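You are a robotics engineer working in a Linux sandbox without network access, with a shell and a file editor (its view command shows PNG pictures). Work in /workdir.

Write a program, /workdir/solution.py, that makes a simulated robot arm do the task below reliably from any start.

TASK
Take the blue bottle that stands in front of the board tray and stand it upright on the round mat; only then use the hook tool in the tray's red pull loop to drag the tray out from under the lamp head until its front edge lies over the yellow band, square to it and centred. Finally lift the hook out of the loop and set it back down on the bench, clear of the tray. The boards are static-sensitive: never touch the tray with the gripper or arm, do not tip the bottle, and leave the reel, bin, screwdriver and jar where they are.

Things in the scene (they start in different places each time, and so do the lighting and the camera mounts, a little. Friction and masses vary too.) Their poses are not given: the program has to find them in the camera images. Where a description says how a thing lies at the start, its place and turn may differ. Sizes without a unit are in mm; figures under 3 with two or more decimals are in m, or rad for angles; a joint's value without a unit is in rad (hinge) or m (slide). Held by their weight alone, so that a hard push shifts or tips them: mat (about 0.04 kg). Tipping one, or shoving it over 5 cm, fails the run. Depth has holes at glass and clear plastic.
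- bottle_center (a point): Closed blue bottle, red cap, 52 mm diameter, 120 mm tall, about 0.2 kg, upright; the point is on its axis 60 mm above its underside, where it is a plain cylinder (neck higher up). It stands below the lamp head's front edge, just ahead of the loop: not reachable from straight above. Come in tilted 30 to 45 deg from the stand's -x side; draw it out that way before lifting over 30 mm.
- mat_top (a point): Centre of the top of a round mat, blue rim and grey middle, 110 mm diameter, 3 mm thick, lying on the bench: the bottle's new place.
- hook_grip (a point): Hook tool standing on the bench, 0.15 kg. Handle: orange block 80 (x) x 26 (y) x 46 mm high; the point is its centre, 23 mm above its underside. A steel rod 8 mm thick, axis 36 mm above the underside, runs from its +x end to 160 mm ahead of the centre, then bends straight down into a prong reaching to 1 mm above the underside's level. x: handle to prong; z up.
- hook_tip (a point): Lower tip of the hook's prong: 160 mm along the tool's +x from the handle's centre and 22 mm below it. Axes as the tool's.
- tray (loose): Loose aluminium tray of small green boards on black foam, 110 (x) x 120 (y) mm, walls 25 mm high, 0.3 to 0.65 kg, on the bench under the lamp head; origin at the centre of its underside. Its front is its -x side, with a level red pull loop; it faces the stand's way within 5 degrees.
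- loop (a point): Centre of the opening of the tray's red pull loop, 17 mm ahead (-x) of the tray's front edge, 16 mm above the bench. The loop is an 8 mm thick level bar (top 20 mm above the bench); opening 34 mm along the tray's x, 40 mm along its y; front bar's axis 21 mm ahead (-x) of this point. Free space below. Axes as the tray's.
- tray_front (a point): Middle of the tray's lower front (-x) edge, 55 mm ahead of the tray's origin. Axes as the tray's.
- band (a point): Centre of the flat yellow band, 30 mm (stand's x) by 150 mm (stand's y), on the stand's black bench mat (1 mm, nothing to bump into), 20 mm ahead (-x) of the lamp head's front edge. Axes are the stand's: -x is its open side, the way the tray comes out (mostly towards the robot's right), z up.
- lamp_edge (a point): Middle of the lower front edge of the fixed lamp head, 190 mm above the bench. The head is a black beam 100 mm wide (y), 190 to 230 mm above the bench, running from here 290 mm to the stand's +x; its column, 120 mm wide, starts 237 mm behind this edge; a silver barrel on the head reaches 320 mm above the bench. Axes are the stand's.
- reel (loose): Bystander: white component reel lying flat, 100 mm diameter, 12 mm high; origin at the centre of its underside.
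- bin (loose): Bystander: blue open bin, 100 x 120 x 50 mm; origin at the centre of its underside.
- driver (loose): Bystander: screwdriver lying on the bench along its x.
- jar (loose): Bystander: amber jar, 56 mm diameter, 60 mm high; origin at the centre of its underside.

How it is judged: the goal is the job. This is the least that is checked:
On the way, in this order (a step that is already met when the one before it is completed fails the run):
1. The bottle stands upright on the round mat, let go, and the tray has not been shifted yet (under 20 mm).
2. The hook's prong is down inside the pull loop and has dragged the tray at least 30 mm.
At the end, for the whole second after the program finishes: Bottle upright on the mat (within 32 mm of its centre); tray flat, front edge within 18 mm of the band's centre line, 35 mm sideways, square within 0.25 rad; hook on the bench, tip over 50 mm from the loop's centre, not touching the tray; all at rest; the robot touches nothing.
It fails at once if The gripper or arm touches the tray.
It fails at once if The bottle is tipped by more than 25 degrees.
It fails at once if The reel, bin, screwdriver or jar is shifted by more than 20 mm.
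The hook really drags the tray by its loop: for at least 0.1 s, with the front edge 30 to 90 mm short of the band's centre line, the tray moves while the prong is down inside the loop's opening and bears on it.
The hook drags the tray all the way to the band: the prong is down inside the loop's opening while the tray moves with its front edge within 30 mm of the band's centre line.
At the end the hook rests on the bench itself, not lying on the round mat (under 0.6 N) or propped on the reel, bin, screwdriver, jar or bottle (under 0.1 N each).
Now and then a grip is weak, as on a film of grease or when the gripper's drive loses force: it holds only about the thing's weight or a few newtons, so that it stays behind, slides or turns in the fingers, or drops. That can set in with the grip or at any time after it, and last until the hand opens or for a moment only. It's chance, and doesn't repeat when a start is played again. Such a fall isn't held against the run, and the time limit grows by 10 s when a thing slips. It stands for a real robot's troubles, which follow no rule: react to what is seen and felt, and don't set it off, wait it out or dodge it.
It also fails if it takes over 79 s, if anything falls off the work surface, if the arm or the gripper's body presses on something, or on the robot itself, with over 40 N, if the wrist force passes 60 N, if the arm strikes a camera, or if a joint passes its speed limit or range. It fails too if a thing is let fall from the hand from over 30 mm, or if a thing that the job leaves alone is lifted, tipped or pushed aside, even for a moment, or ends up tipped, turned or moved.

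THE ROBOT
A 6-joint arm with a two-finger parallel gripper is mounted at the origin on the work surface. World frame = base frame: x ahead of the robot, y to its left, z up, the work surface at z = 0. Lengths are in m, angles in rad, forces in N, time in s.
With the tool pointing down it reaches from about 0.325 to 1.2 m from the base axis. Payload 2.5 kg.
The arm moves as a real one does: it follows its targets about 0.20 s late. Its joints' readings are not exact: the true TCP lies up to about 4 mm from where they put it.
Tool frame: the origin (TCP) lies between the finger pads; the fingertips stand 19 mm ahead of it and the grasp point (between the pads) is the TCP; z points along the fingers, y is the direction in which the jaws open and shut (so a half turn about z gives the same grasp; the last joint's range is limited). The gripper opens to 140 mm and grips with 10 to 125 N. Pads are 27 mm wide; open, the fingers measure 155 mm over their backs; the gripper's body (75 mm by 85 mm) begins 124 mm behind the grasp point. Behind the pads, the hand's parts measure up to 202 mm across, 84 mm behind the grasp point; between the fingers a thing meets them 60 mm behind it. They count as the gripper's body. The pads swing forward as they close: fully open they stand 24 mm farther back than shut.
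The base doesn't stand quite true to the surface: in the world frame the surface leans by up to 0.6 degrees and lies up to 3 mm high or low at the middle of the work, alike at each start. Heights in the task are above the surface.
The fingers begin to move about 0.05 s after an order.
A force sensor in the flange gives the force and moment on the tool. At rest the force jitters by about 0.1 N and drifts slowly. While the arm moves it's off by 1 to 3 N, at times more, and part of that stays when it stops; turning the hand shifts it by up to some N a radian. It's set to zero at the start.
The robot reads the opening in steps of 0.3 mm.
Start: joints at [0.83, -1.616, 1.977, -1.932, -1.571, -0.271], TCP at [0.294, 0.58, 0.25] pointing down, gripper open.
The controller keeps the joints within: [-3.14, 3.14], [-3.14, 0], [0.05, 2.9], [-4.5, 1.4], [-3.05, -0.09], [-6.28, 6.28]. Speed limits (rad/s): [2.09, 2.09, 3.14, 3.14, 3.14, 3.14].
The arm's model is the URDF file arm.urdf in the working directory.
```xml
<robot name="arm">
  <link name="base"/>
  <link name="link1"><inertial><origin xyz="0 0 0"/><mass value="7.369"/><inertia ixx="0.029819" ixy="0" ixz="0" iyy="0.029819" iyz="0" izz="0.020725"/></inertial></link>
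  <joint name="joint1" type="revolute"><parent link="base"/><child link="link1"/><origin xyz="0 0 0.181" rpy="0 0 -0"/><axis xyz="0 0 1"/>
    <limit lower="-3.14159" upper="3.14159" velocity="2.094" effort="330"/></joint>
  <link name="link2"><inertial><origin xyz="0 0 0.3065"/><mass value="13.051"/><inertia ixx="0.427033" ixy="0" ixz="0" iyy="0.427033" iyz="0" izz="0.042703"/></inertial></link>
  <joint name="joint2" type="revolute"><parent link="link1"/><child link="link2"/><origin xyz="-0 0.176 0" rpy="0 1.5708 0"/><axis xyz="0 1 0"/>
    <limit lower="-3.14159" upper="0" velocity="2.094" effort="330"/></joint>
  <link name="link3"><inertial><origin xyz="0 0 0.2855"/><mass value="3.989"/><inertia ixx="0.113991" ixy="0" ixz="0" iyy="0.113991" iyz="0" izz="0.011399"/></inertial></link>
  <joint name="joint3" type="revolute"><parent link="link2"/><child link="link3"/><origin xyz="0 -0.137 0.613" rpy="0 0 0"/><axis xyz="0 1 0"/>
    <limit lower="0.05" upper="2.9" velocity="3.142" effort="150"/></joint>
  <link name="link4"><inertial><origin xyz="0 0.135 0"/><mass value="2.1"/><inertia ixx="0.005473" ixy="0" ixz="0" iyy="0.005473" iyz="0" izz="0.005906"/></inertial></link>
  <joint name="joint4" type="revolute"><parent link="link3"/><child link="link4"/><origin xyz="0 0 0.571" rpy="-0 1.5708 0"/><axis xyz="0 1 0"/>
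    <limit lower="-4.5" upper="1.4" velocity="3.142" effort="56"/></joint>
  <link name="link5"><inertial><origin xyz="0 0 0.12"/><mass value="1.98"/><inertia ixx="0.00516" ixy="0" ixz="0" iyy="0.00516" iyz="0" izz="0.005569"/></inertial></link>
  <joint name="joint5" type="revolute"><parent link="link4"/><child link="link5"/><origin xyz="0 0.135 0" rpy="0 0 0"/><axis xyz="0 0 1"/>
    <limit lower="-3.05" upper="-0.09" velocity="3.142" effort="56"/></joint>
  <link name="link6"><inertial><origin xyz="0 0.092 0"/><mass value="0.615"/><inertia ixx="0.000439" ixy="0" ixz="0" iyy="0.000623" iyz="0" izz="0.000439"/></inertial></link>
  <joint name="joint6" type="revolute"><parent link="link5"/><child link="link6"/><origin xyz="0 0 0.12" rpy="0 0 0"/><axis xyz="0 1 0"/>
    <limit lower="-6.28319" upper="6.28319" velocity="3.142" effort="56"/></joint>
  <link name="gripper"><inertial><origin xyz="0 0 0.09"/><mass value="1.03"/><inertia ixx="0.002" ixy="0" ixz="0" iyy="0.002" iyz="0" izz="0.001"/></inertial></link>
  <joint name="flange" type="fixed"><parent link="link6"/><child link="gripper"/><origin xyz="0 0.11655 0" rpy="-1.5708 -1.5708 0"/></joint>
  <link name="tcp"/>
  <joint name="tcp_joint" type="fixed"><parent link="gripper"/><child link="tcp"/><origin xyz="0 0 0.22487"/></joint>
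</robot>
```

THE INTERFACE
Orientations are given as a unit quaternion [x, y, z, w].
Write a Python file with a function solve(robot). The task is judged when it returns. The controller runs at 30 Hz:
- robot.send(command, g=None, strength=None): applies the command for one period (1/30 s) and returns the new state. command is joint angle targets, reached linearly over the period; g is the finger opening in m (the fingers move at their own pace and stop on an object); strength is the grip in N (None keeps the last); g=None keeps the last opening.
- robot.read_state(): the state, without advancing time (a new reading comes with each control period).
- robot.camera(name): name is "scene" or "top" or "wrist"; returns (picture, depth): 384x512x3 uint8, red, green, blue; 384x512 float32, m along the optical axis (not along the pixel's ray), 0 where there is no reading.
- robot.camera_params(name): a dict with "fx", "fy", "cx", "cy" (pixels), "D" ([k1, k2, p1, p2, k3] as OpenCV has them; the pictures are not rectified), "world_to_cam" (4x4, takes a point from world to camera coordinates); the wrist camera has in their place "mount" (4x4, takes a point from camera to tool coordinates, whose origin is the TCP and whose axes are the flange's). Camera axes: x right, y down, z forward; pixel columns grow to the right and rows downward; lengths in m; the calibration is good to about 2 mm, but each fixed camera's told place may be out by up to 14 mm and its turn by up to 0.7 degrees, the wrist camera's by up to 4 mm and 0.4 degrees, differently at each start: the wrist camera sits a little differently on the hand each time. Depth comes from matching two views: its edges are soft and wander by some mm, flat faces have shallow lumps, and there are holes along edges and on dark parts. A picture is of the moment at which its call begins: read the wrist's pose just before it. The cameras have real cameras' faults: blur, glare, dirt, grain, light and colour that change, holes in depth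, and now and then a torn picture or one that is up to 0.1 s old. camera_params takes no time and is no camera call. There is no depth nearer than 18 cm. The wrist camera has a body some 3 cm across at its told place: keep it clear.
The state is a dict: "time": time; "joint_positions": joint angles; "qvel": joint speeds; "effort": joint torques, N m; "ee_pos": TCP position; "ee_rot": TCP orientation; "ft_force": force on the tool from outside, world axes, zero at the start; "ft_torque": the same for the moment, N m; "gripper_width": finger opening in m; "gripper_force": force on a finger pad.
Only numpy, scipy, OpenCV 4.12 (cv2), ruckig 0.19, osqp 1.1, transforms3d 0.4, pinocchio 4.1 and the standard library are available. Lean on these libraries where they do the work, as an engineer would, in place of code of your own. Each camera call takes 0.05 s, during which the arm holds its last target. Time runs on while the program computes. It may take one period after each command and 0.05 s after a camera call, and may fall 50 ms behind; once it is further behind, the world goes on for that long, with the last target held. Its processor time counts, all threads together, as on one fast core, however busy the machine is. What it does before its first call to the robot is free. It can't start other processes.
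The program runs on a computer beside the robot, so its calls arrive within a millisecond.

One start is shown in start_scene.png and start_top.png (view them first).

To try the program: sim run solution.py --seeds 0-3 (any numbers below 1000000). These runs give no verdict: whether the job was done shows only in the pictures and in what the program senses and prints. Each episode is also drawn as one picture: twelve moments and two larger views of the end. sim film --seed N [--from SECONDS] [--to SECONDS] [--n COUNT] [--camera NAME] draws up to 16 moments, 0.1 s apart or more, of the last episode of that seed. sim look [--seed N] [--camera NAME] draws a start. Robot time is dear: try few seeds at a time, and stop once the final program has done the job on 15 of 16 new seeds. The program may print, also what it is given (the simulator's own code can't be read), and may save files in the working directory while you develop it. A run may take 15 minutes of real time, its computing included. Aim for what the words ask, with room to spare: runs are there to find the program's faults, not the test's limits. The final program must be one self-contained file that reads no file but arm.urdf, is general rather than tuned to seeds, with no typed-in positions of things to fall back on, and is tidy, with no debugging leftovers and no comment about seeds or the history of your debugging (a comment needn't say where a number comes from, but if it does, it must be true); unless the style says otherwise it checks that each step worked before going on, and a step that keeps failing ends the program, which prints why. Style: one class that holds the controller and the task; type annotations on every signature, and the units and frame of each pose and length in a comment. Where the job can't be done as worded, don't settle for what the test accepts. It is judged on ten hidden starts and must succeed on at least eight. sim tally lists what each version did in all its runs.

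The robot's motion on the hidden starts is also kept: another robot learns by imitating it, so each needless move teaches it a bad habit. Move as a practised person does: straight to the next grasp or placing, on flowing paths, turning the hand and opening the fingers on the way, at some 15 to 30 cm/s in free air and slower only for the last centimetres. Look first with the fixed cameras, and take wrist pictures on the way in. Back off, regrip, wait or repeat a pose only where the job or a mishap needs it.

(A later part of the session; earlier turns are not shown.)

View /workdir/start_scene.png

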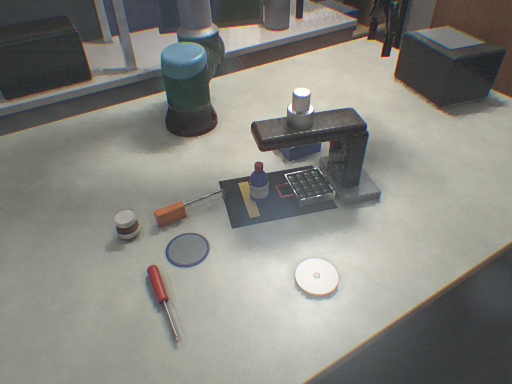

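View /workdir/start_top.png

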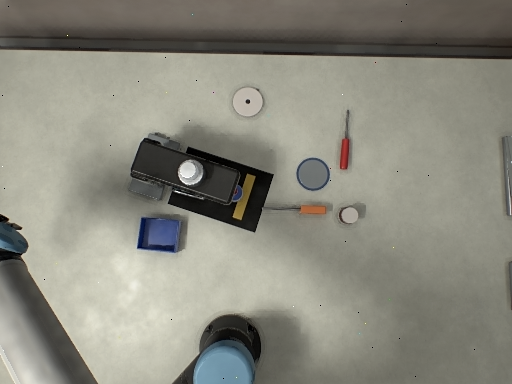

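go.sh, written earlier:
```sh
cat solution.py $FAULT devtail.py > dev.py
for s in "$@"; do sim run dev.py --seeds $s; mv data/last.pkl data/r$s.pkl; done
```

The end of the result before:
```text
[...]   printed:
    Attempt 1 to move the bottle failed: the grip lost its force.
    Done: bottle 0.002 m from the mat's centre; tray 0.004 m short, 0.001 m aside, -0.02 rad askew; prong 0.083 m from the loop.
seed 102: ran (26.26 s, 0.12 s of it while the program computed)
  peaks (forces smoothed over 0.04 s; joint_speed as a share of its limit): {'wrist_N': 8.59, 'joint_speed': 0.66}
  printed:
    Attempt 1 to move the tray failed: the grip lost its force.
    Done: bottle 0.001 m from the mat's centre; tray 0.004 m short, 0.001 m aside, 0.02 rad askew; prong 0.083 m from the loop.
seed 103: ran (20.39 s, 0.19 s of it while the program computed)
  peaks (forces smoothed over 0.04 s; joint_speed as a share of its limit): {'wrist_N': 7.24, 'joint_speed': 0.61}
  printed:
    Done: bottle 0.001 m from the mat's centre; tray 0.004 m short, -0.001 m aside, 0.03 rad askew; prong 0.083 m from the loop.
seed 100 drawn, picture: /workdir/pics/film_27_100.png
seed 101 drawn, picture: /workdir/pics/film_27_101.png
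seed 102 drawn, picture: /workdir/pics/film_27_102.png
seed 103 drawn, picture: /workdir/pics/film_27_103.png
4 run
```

```bash
cd /workdir; cp $(sim film --seed 101 --from 4.8 --to 10.8 --n 16 --camera wrist | grep -o '/workdir.*png') a.png
```

View /workdir/a.png

View /workdir/pics/film_27_102.png

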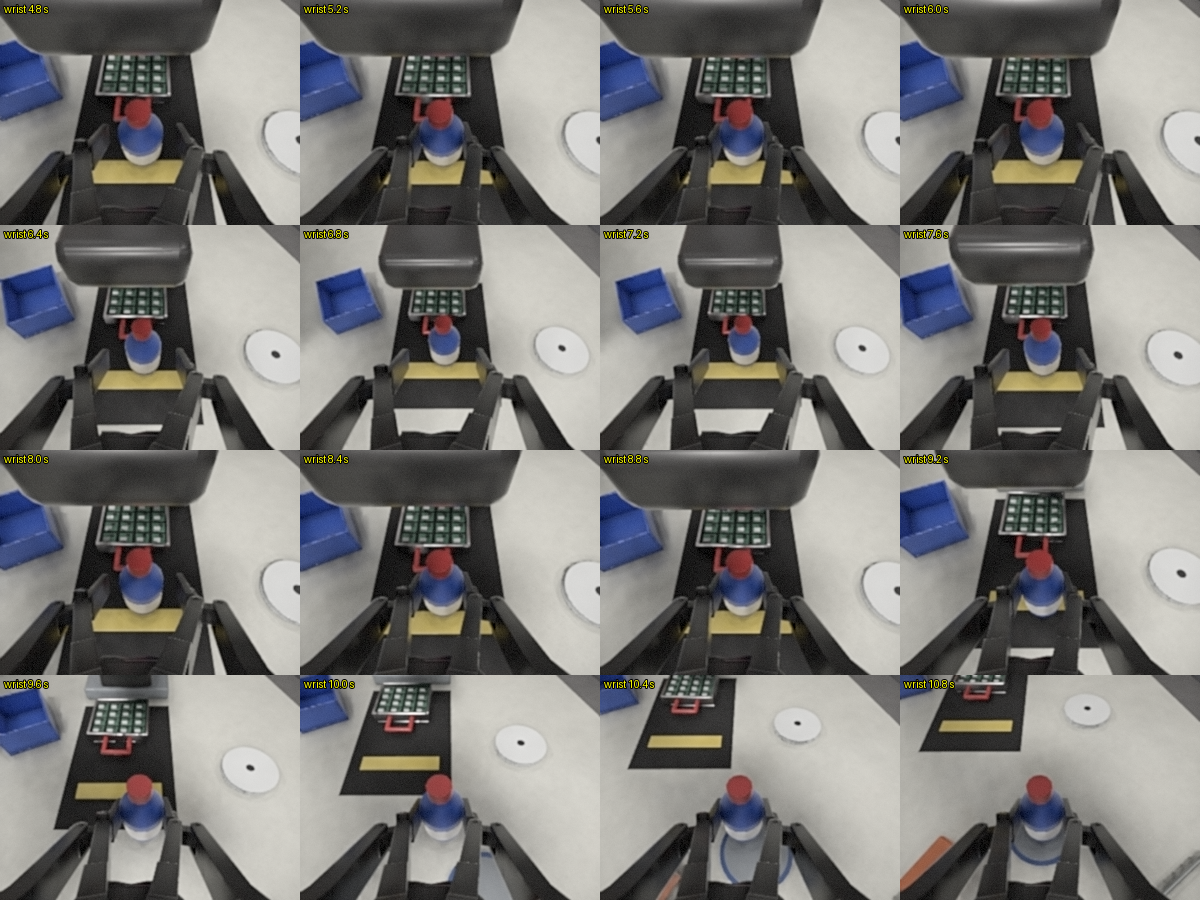

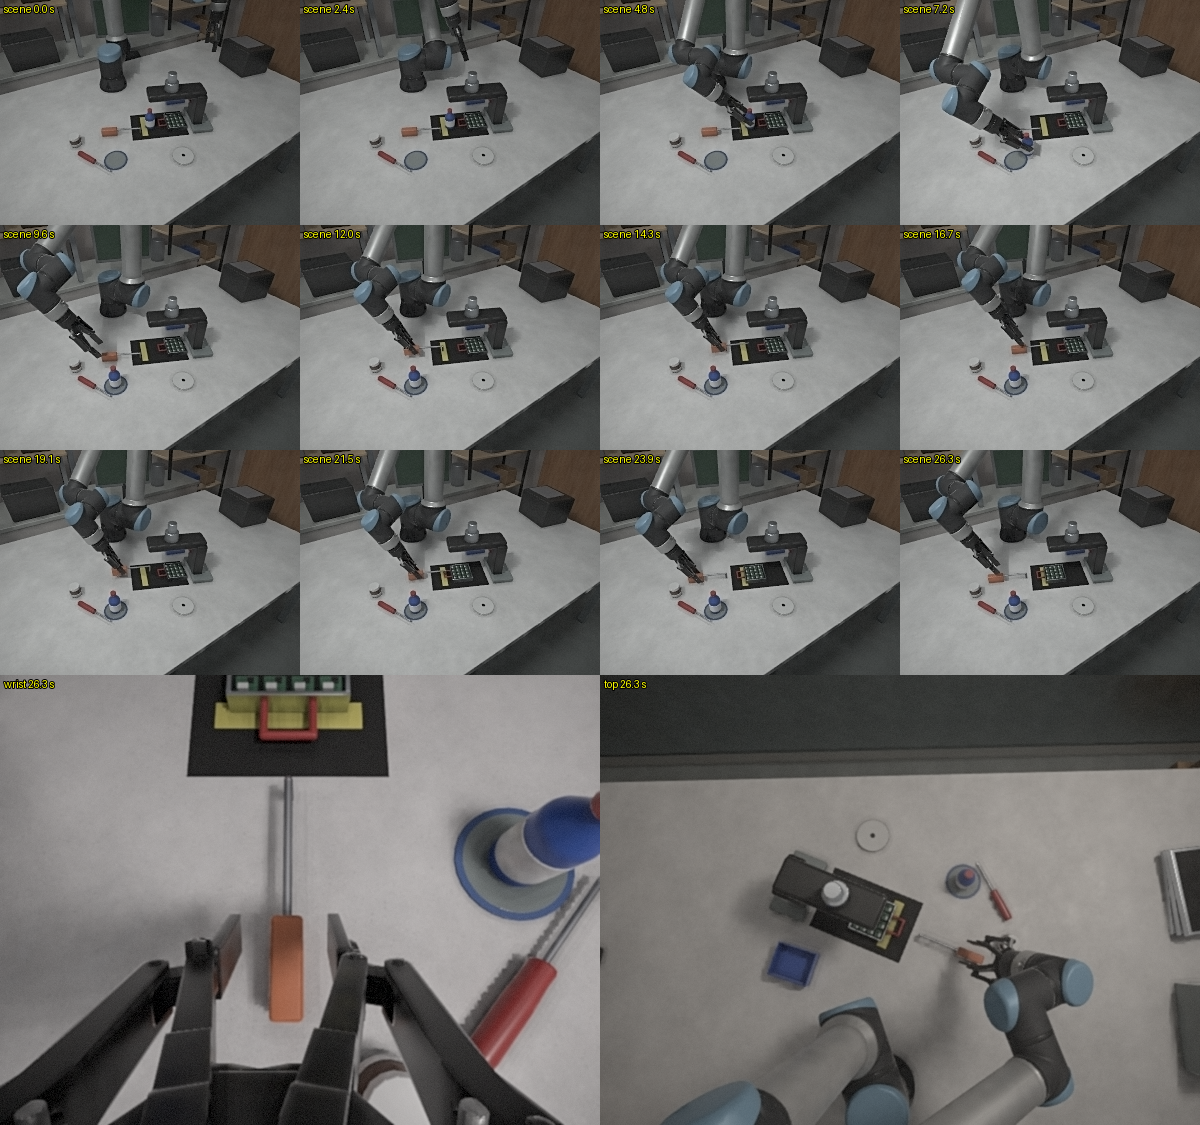

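```bash
cd /workdir; sim run solution.py --seeds 104-109 | grep -v printed
```

```text
seed 104: ran (19.46 s, 0.21 s of it while the program computed)
  peaks (forces smoothed over 0.04 s; joint_speed as a share of its limit): {'wrist_N': 8.42, 'joint_speed': 0.6}
    Done: bottle 0.001 m from the mat's centre; tray 0.003 m short, 0.001 m aside, 0.00 rad askew; prong 0.084 m from the loop.
seed 105: ran (21.82 s, 0.19 s of it while the program computed)
  peaks (forces smoothed over 0.04 s; joint_speed as a share of its limit): {'wrist_N': 7.22, 'joint_speed': 0.6}
    Done: bottle 0.004 m from the mat's centre; tray 0.004 m short, -0.001 m aside, -0.01 rad askew; prong 0.084 m from the loop.
seed 106: ran (20.87 s, 0.21 s of it while the program computed)
  peaks (forces smoothed over 0.04 s; joint_speed as a share of its limit): {'wrist_N': 5.63, 'joint_speed': 0.69}
    Done: bottle 0.001 m from the mat's centre; tray 0.005 m short, -0.000 m aside, 0.01 rad askew; prong 0.083 m from the loop.
seed 107: ran (19.46 s, 0.23 s of it while the program computed)
  peaks (forces smoothed over 0.04 s; joint_speed as a share of its limit): {'wrist_N': 9.03, 'joint_speed': 0.58}
    Done: bottle 0.004 m from the mat's centre; tray 0.004 m short, -0.002 m aside, 0.04 rad askew; prong 0.084 m from the loop.
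seed 108: ran (21.36 s, 0.14 s of it while the program computed)
  peaks (forces smoothed over 0.04 s; joint_speed as a share of its limit): {'wrist_N': 5.8, 'joint_speed': 0.61}
    Done: bottle 0.002 m from the mat's centre; tray 0.004 m short, -0.002 m aside, 0.03 rad askew; prong 0.084 m from the loop.
seed 109: ran (19.68 s, 0.15 s of it while the program computed)
  peaks (forces smoothed over 0.04 s; joint_speed as a share of its limit): {'wrist_N': 7.07, 'joint_speed': 0.59}
    Done: bottle 0.004 m from the mat's centre; tray 0.004 m short, -0.001 m aside, 0.01 rad askew; prong 0.083 m from the loop.
seed 104 drawn, picture: /workdir/pics/film_33_104.png
seed 105 drawn, picture: /workdir/pics/film_33_105.png
seed 106 drawn, picture: /workdir/pics/film_33_106.png
seed 107 drawn, picture: /workdir/pics/film_33_107.png
seed 108 drawn, picture: /workdir/pics/film_33_108.png
seed 109 drawn, picture: /workdir/pics/film_33_109.png
6 run
```

```bash
cd /workdir; sim run solution.py --seeds 110-115 | grep -v -e printed -e drawn
python3 - <<'E'
import cv2,glob,numpy as np
T=[]
for s in range(100,116):
    im=cv2.imread([f for f in glob.glob('pics/film_*_%d.png'%s) if cv2.imread(f).shape[0]==1125][0])
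    t=np.hstack([np.vstack([im[:225,:300],im[450:675,900:]]),im[675:,:600]]);T.append(cv2.putText(t.copy(),str(s),(820,440),0,1,(0,255,255),2))
for k,n in ((0,'a.png'),(8,'b.png')): cv2.imwrite(n,np.vstack([np.hstack(T[k+i:k+i+2]) for i in range(0,8,2)]))
E
```

View /workdir/a.png

View /workdir/b.png

```text
seed 110: ran (25.22 s, 0.1 s of it while the program computed)
  peaks (forces smoothed over 0.04 s; joint_speed as a share of its limit): {'wrist_N': 8.37, 'joint_speed': 0.62}
    Attempt 1 to move the tray failed: the grip lost its force.
    Done: bottle 0.001 m from the mat's centre; tray 0.004 m short, 0.000 m aside, -0.00 rad askew; prong 0.083 m from the loop.
seed 111: ran (20.7 s, 0.25 s of it while the program computed)
  peaks (forces smoothed over 0.04 s; joint_speed as a share of its limit): {'wrist_N': 6.8, 'joint_speed': 0.61}
    Done: bottle 0.003 m from the mat's centre; tray 0.003 m short, -0.002 m aside, 0.04 rad askew; prong 0.084 m from the loop.
seed 112: ran (19.42 s, 0.12 s of it while the program computed)
  peaks (forces smoothed over 0.04 s; joint_speed as a share of its limit): {'wrist_N': 9.6, 'joint_speed': 0.47}
    Done: bottle 0.008 m from the mat's centre; tray 0.003 m short, 0.001 m aside, -0.02 rad askew; prong 0.083 m from the loop.
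seed 113: ran (21.52 s, 0.27 s of it while the program computed)
  peaks (forces smoothed over 0.04 s; joint_speed as a share of its limit): {'wrist_N': 18.3, 'joint_speed': 0.72}
    Done: bottle 0.002 m from the mat's centre; tray 0.004 m short, 0.002 m aside, -0.03 rad askew; prong 0.084 m from the loop.
seed 114: ran (20.17 s, 0.17 s of it while the program computed)
  peaks (forces smoothed over 0.04 s; joint_speed as a share of its limit): {'wrist_N': 6.0, 'joint_speed': 0.54}
    Done: bottle 0.001 m from the mat's centre; tray 0.003 m short, 0.000 m aside, 0.02 rad askew; prong 0.082 m from the loop.
seed 115: ran (20.77 s, 0.17 s of it while the program computed)
  peaks (forces smoothed over 0.04 s; joint_speed as a share of its limit): {'wrist_N': 6.05, 'joint_speed': 0.46}
    Done: bottle 0.002 m from the mat's centre; tray 0.004 m short, -0.000 m aside, 0.02 rad askew; prong 0.082 m from the loop.
6 run
```

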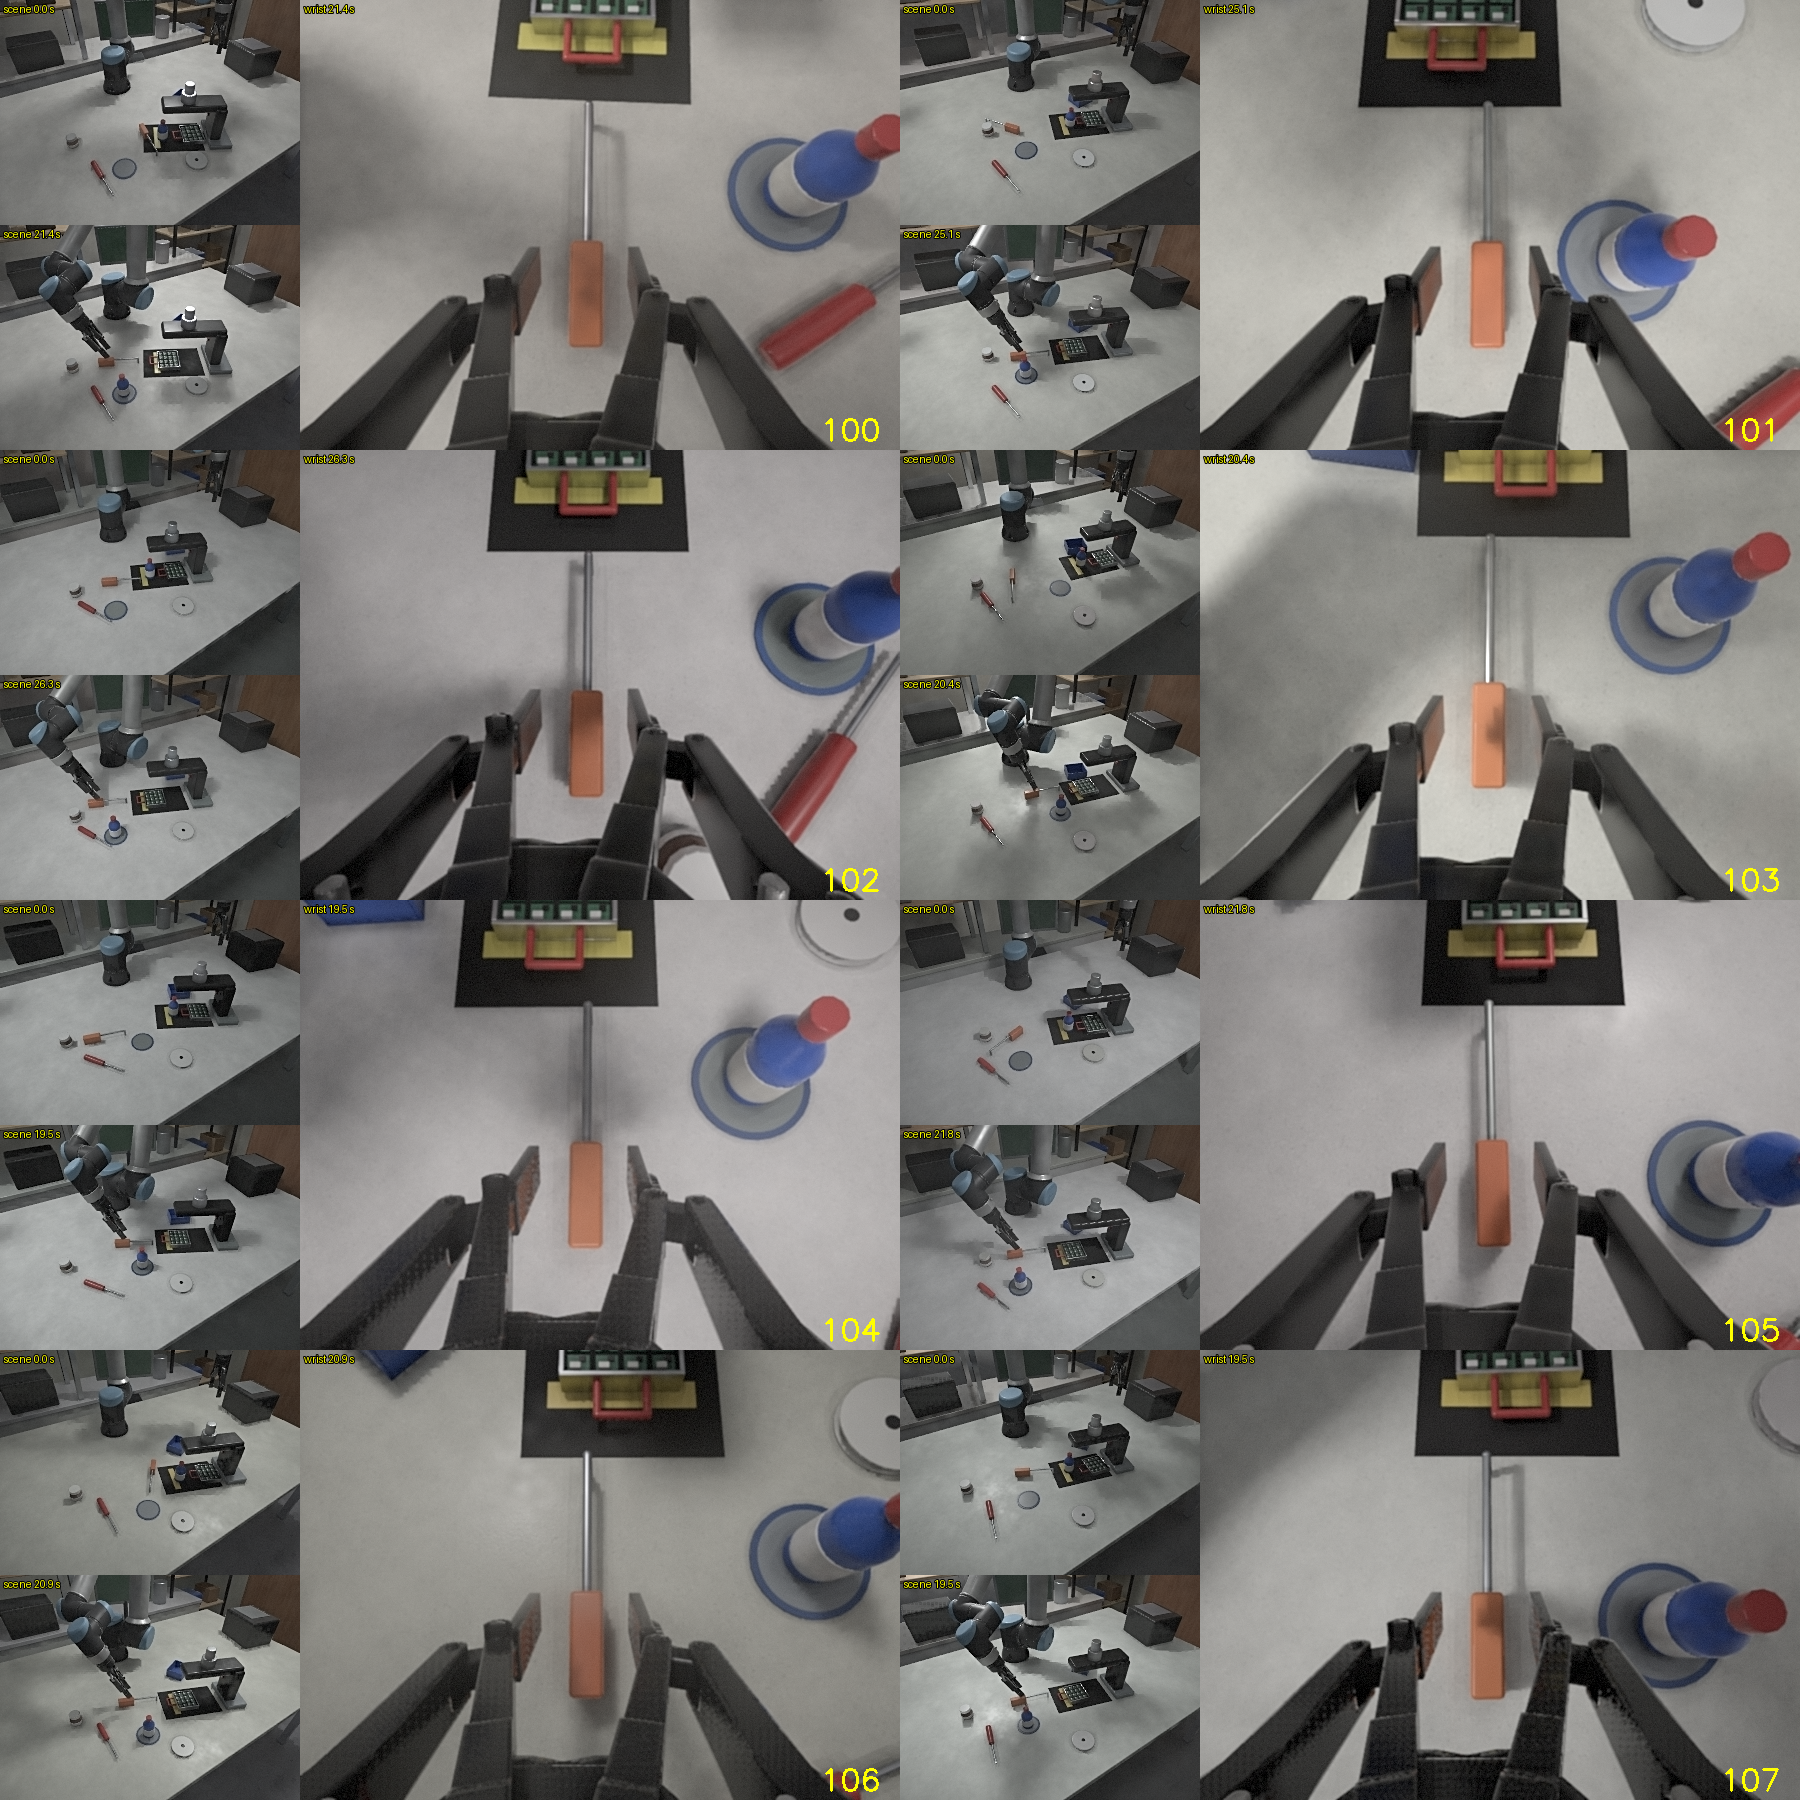

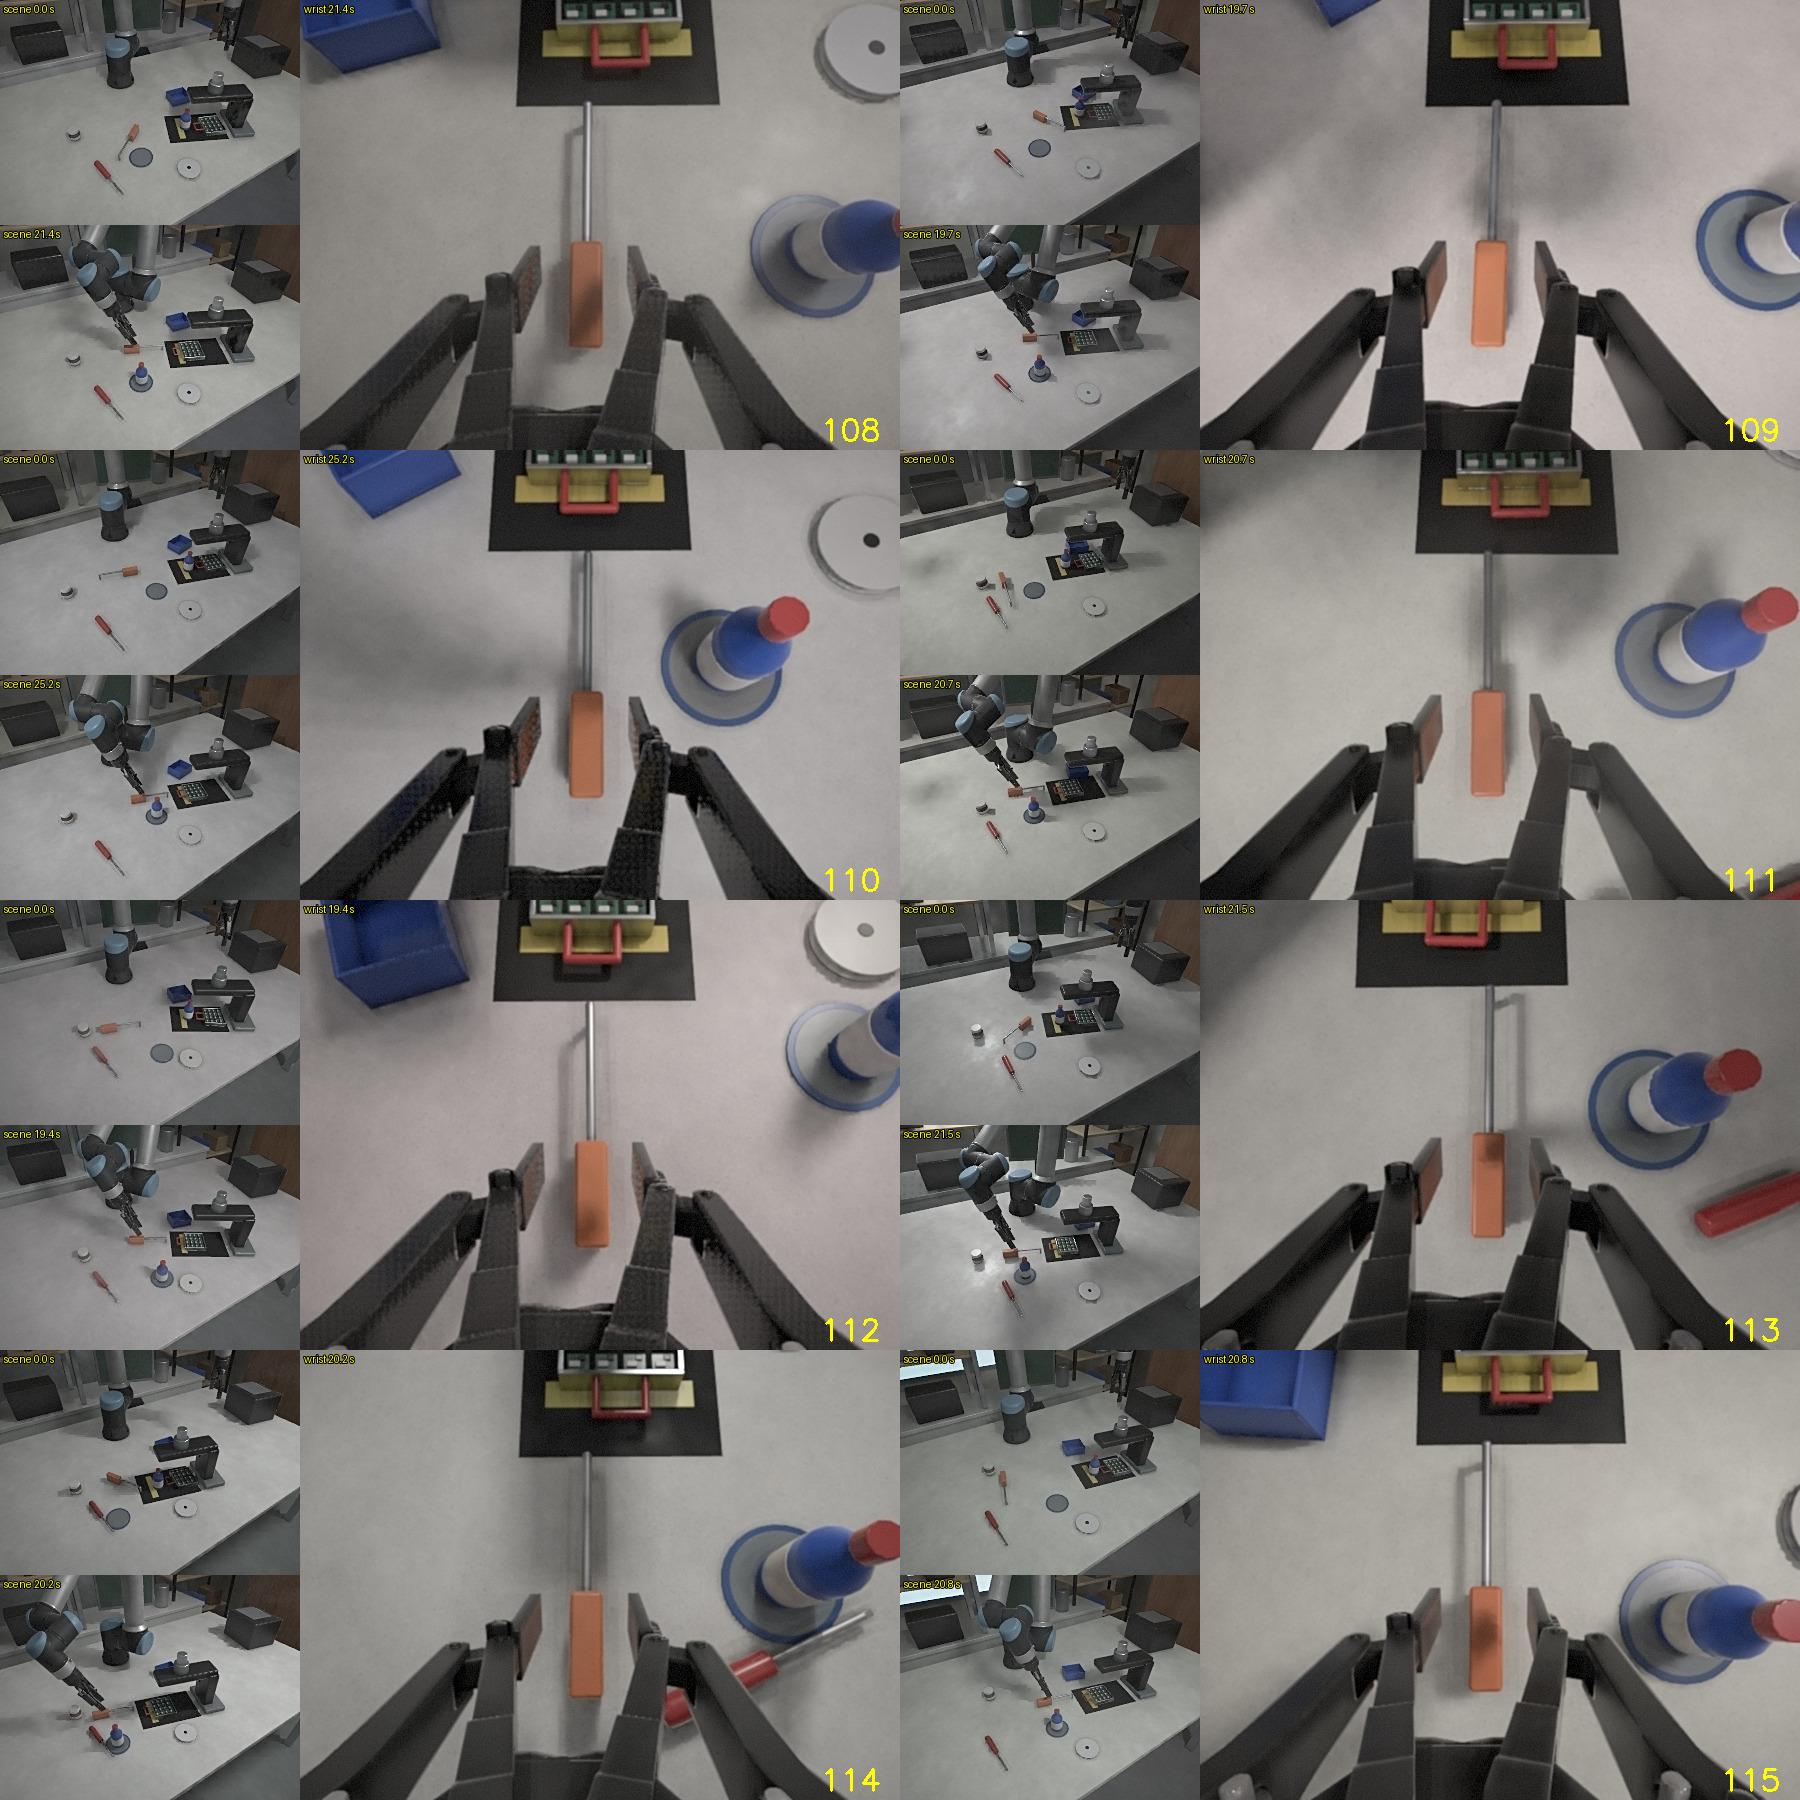

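```bash
cd /workdir; cp $(sim film --seed 100 --from 5.0 --to 8.0 --n 16 --camera wrist | grep -o '/workdir.*png') pics/check.png
mkdir -p dev; mv data looks a.png b.png m?.png p dev.py devtail.py ed.py f.py go.sh grab.py mk.sh off.py plan.py proto.py rep.py show.py t.py tr.py v1.py dev/; rm -rf __pycache__ dev/data; ls; sim tally | tail -22
python3 - <<'E'
import ast
t=ast.parse(open('solution.py').read())
print([f.name for f in ast.walk(t) if isinstance(f,ast.FunctionDef) and (f.returns is None or any(a.annotation is None and a.arg!='self' for a in f.args.args))],[c.name for c in ast.walk(t) if isinstance(c,ast.ClassDef)])
E
grep -niE "seed|debug|open\(" solution.py
```

View /workdir/pics/check.png

```text
arm.urdf
dev
pics
solution.py
start_scene.png
start_top.png
version 1, grab.py: 1 runs, on seeds 0; peak wrist force 0 N, highest fall 0 mm, largest shift of a thing to be left alone 0 mm
version 2, grab.py: 10 runs, on seeds 2,4,9,11,13-14,16-17,22,32; peak wrist force 0 N, highest fall 0 mm, largest shift of a thing to be left alone 0 mm
version 3, dev.py: 1 runs, on seeds 0; peak wrist force 46 N, highest fall 0 mm, largest shift of a thing to be left alone 0 mm
version 4, dev.py: 2 runs, on seeds 4,13; peak wrist force 15 N, highest fall 0 mm, largest shift of a thing to be left alone 0 mm
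version 5, dev.py: 4 runs, on seeds 11,14,17,22; peak wrist force 33 N, highest fall 0 mm, largest shift of a thing to be left alone 0 mm
version 6, dev.py: 1 runs, on seeds 2; peak wrist force 61 N, highest fall 20 mm, largest shift of a thing to be left alone 0 mm
version 7, dev.py: 1 runs, on seeds 32; peak wrist force 23 N, highest fall 0 mm, largest shift of a thing to be left alone 0 mm
version 8, dev.py: 1 runs, on seeds 2; peak wrist force 11 N, highest fall 23 mm, largest shift of a thing to be left alone 0 mm
version 9, dev.py: 1 runs, on seeds 9; peak wrist force 12 N, highest fall 5 mm, largest shift of a thing to be left alone 0 mm
version 10, dev.py: 1 runs, on seeds 9; peak wrist force 8 N, highest fall 0 mm, largest shift of a thing to be left alone 0 mm
version 11, solution.py as it stands: 16 runs, on seeds 100-115; peak wrist force 18 N, highest fall 0 mm, largest shift of a thing to be left alone 0 mm
[] ['TrayJob']
```

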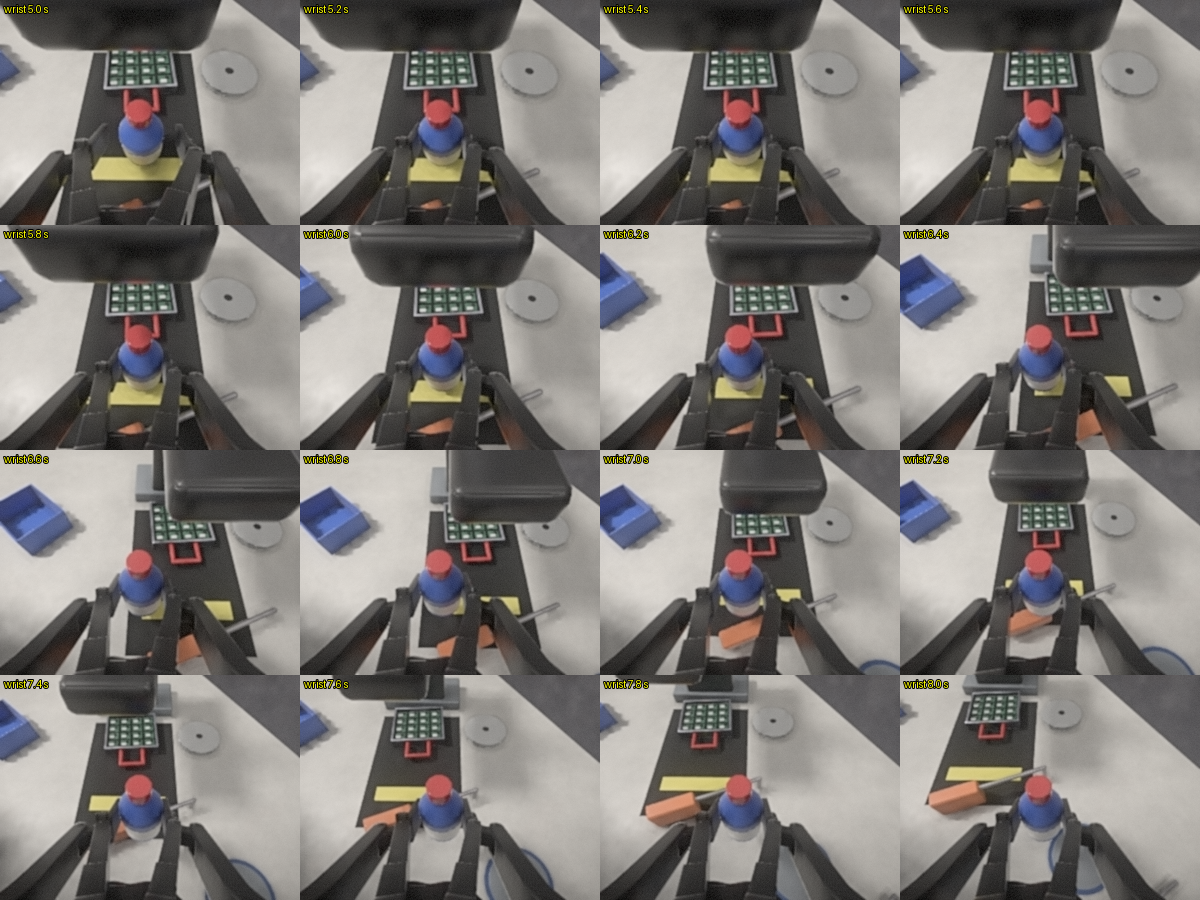

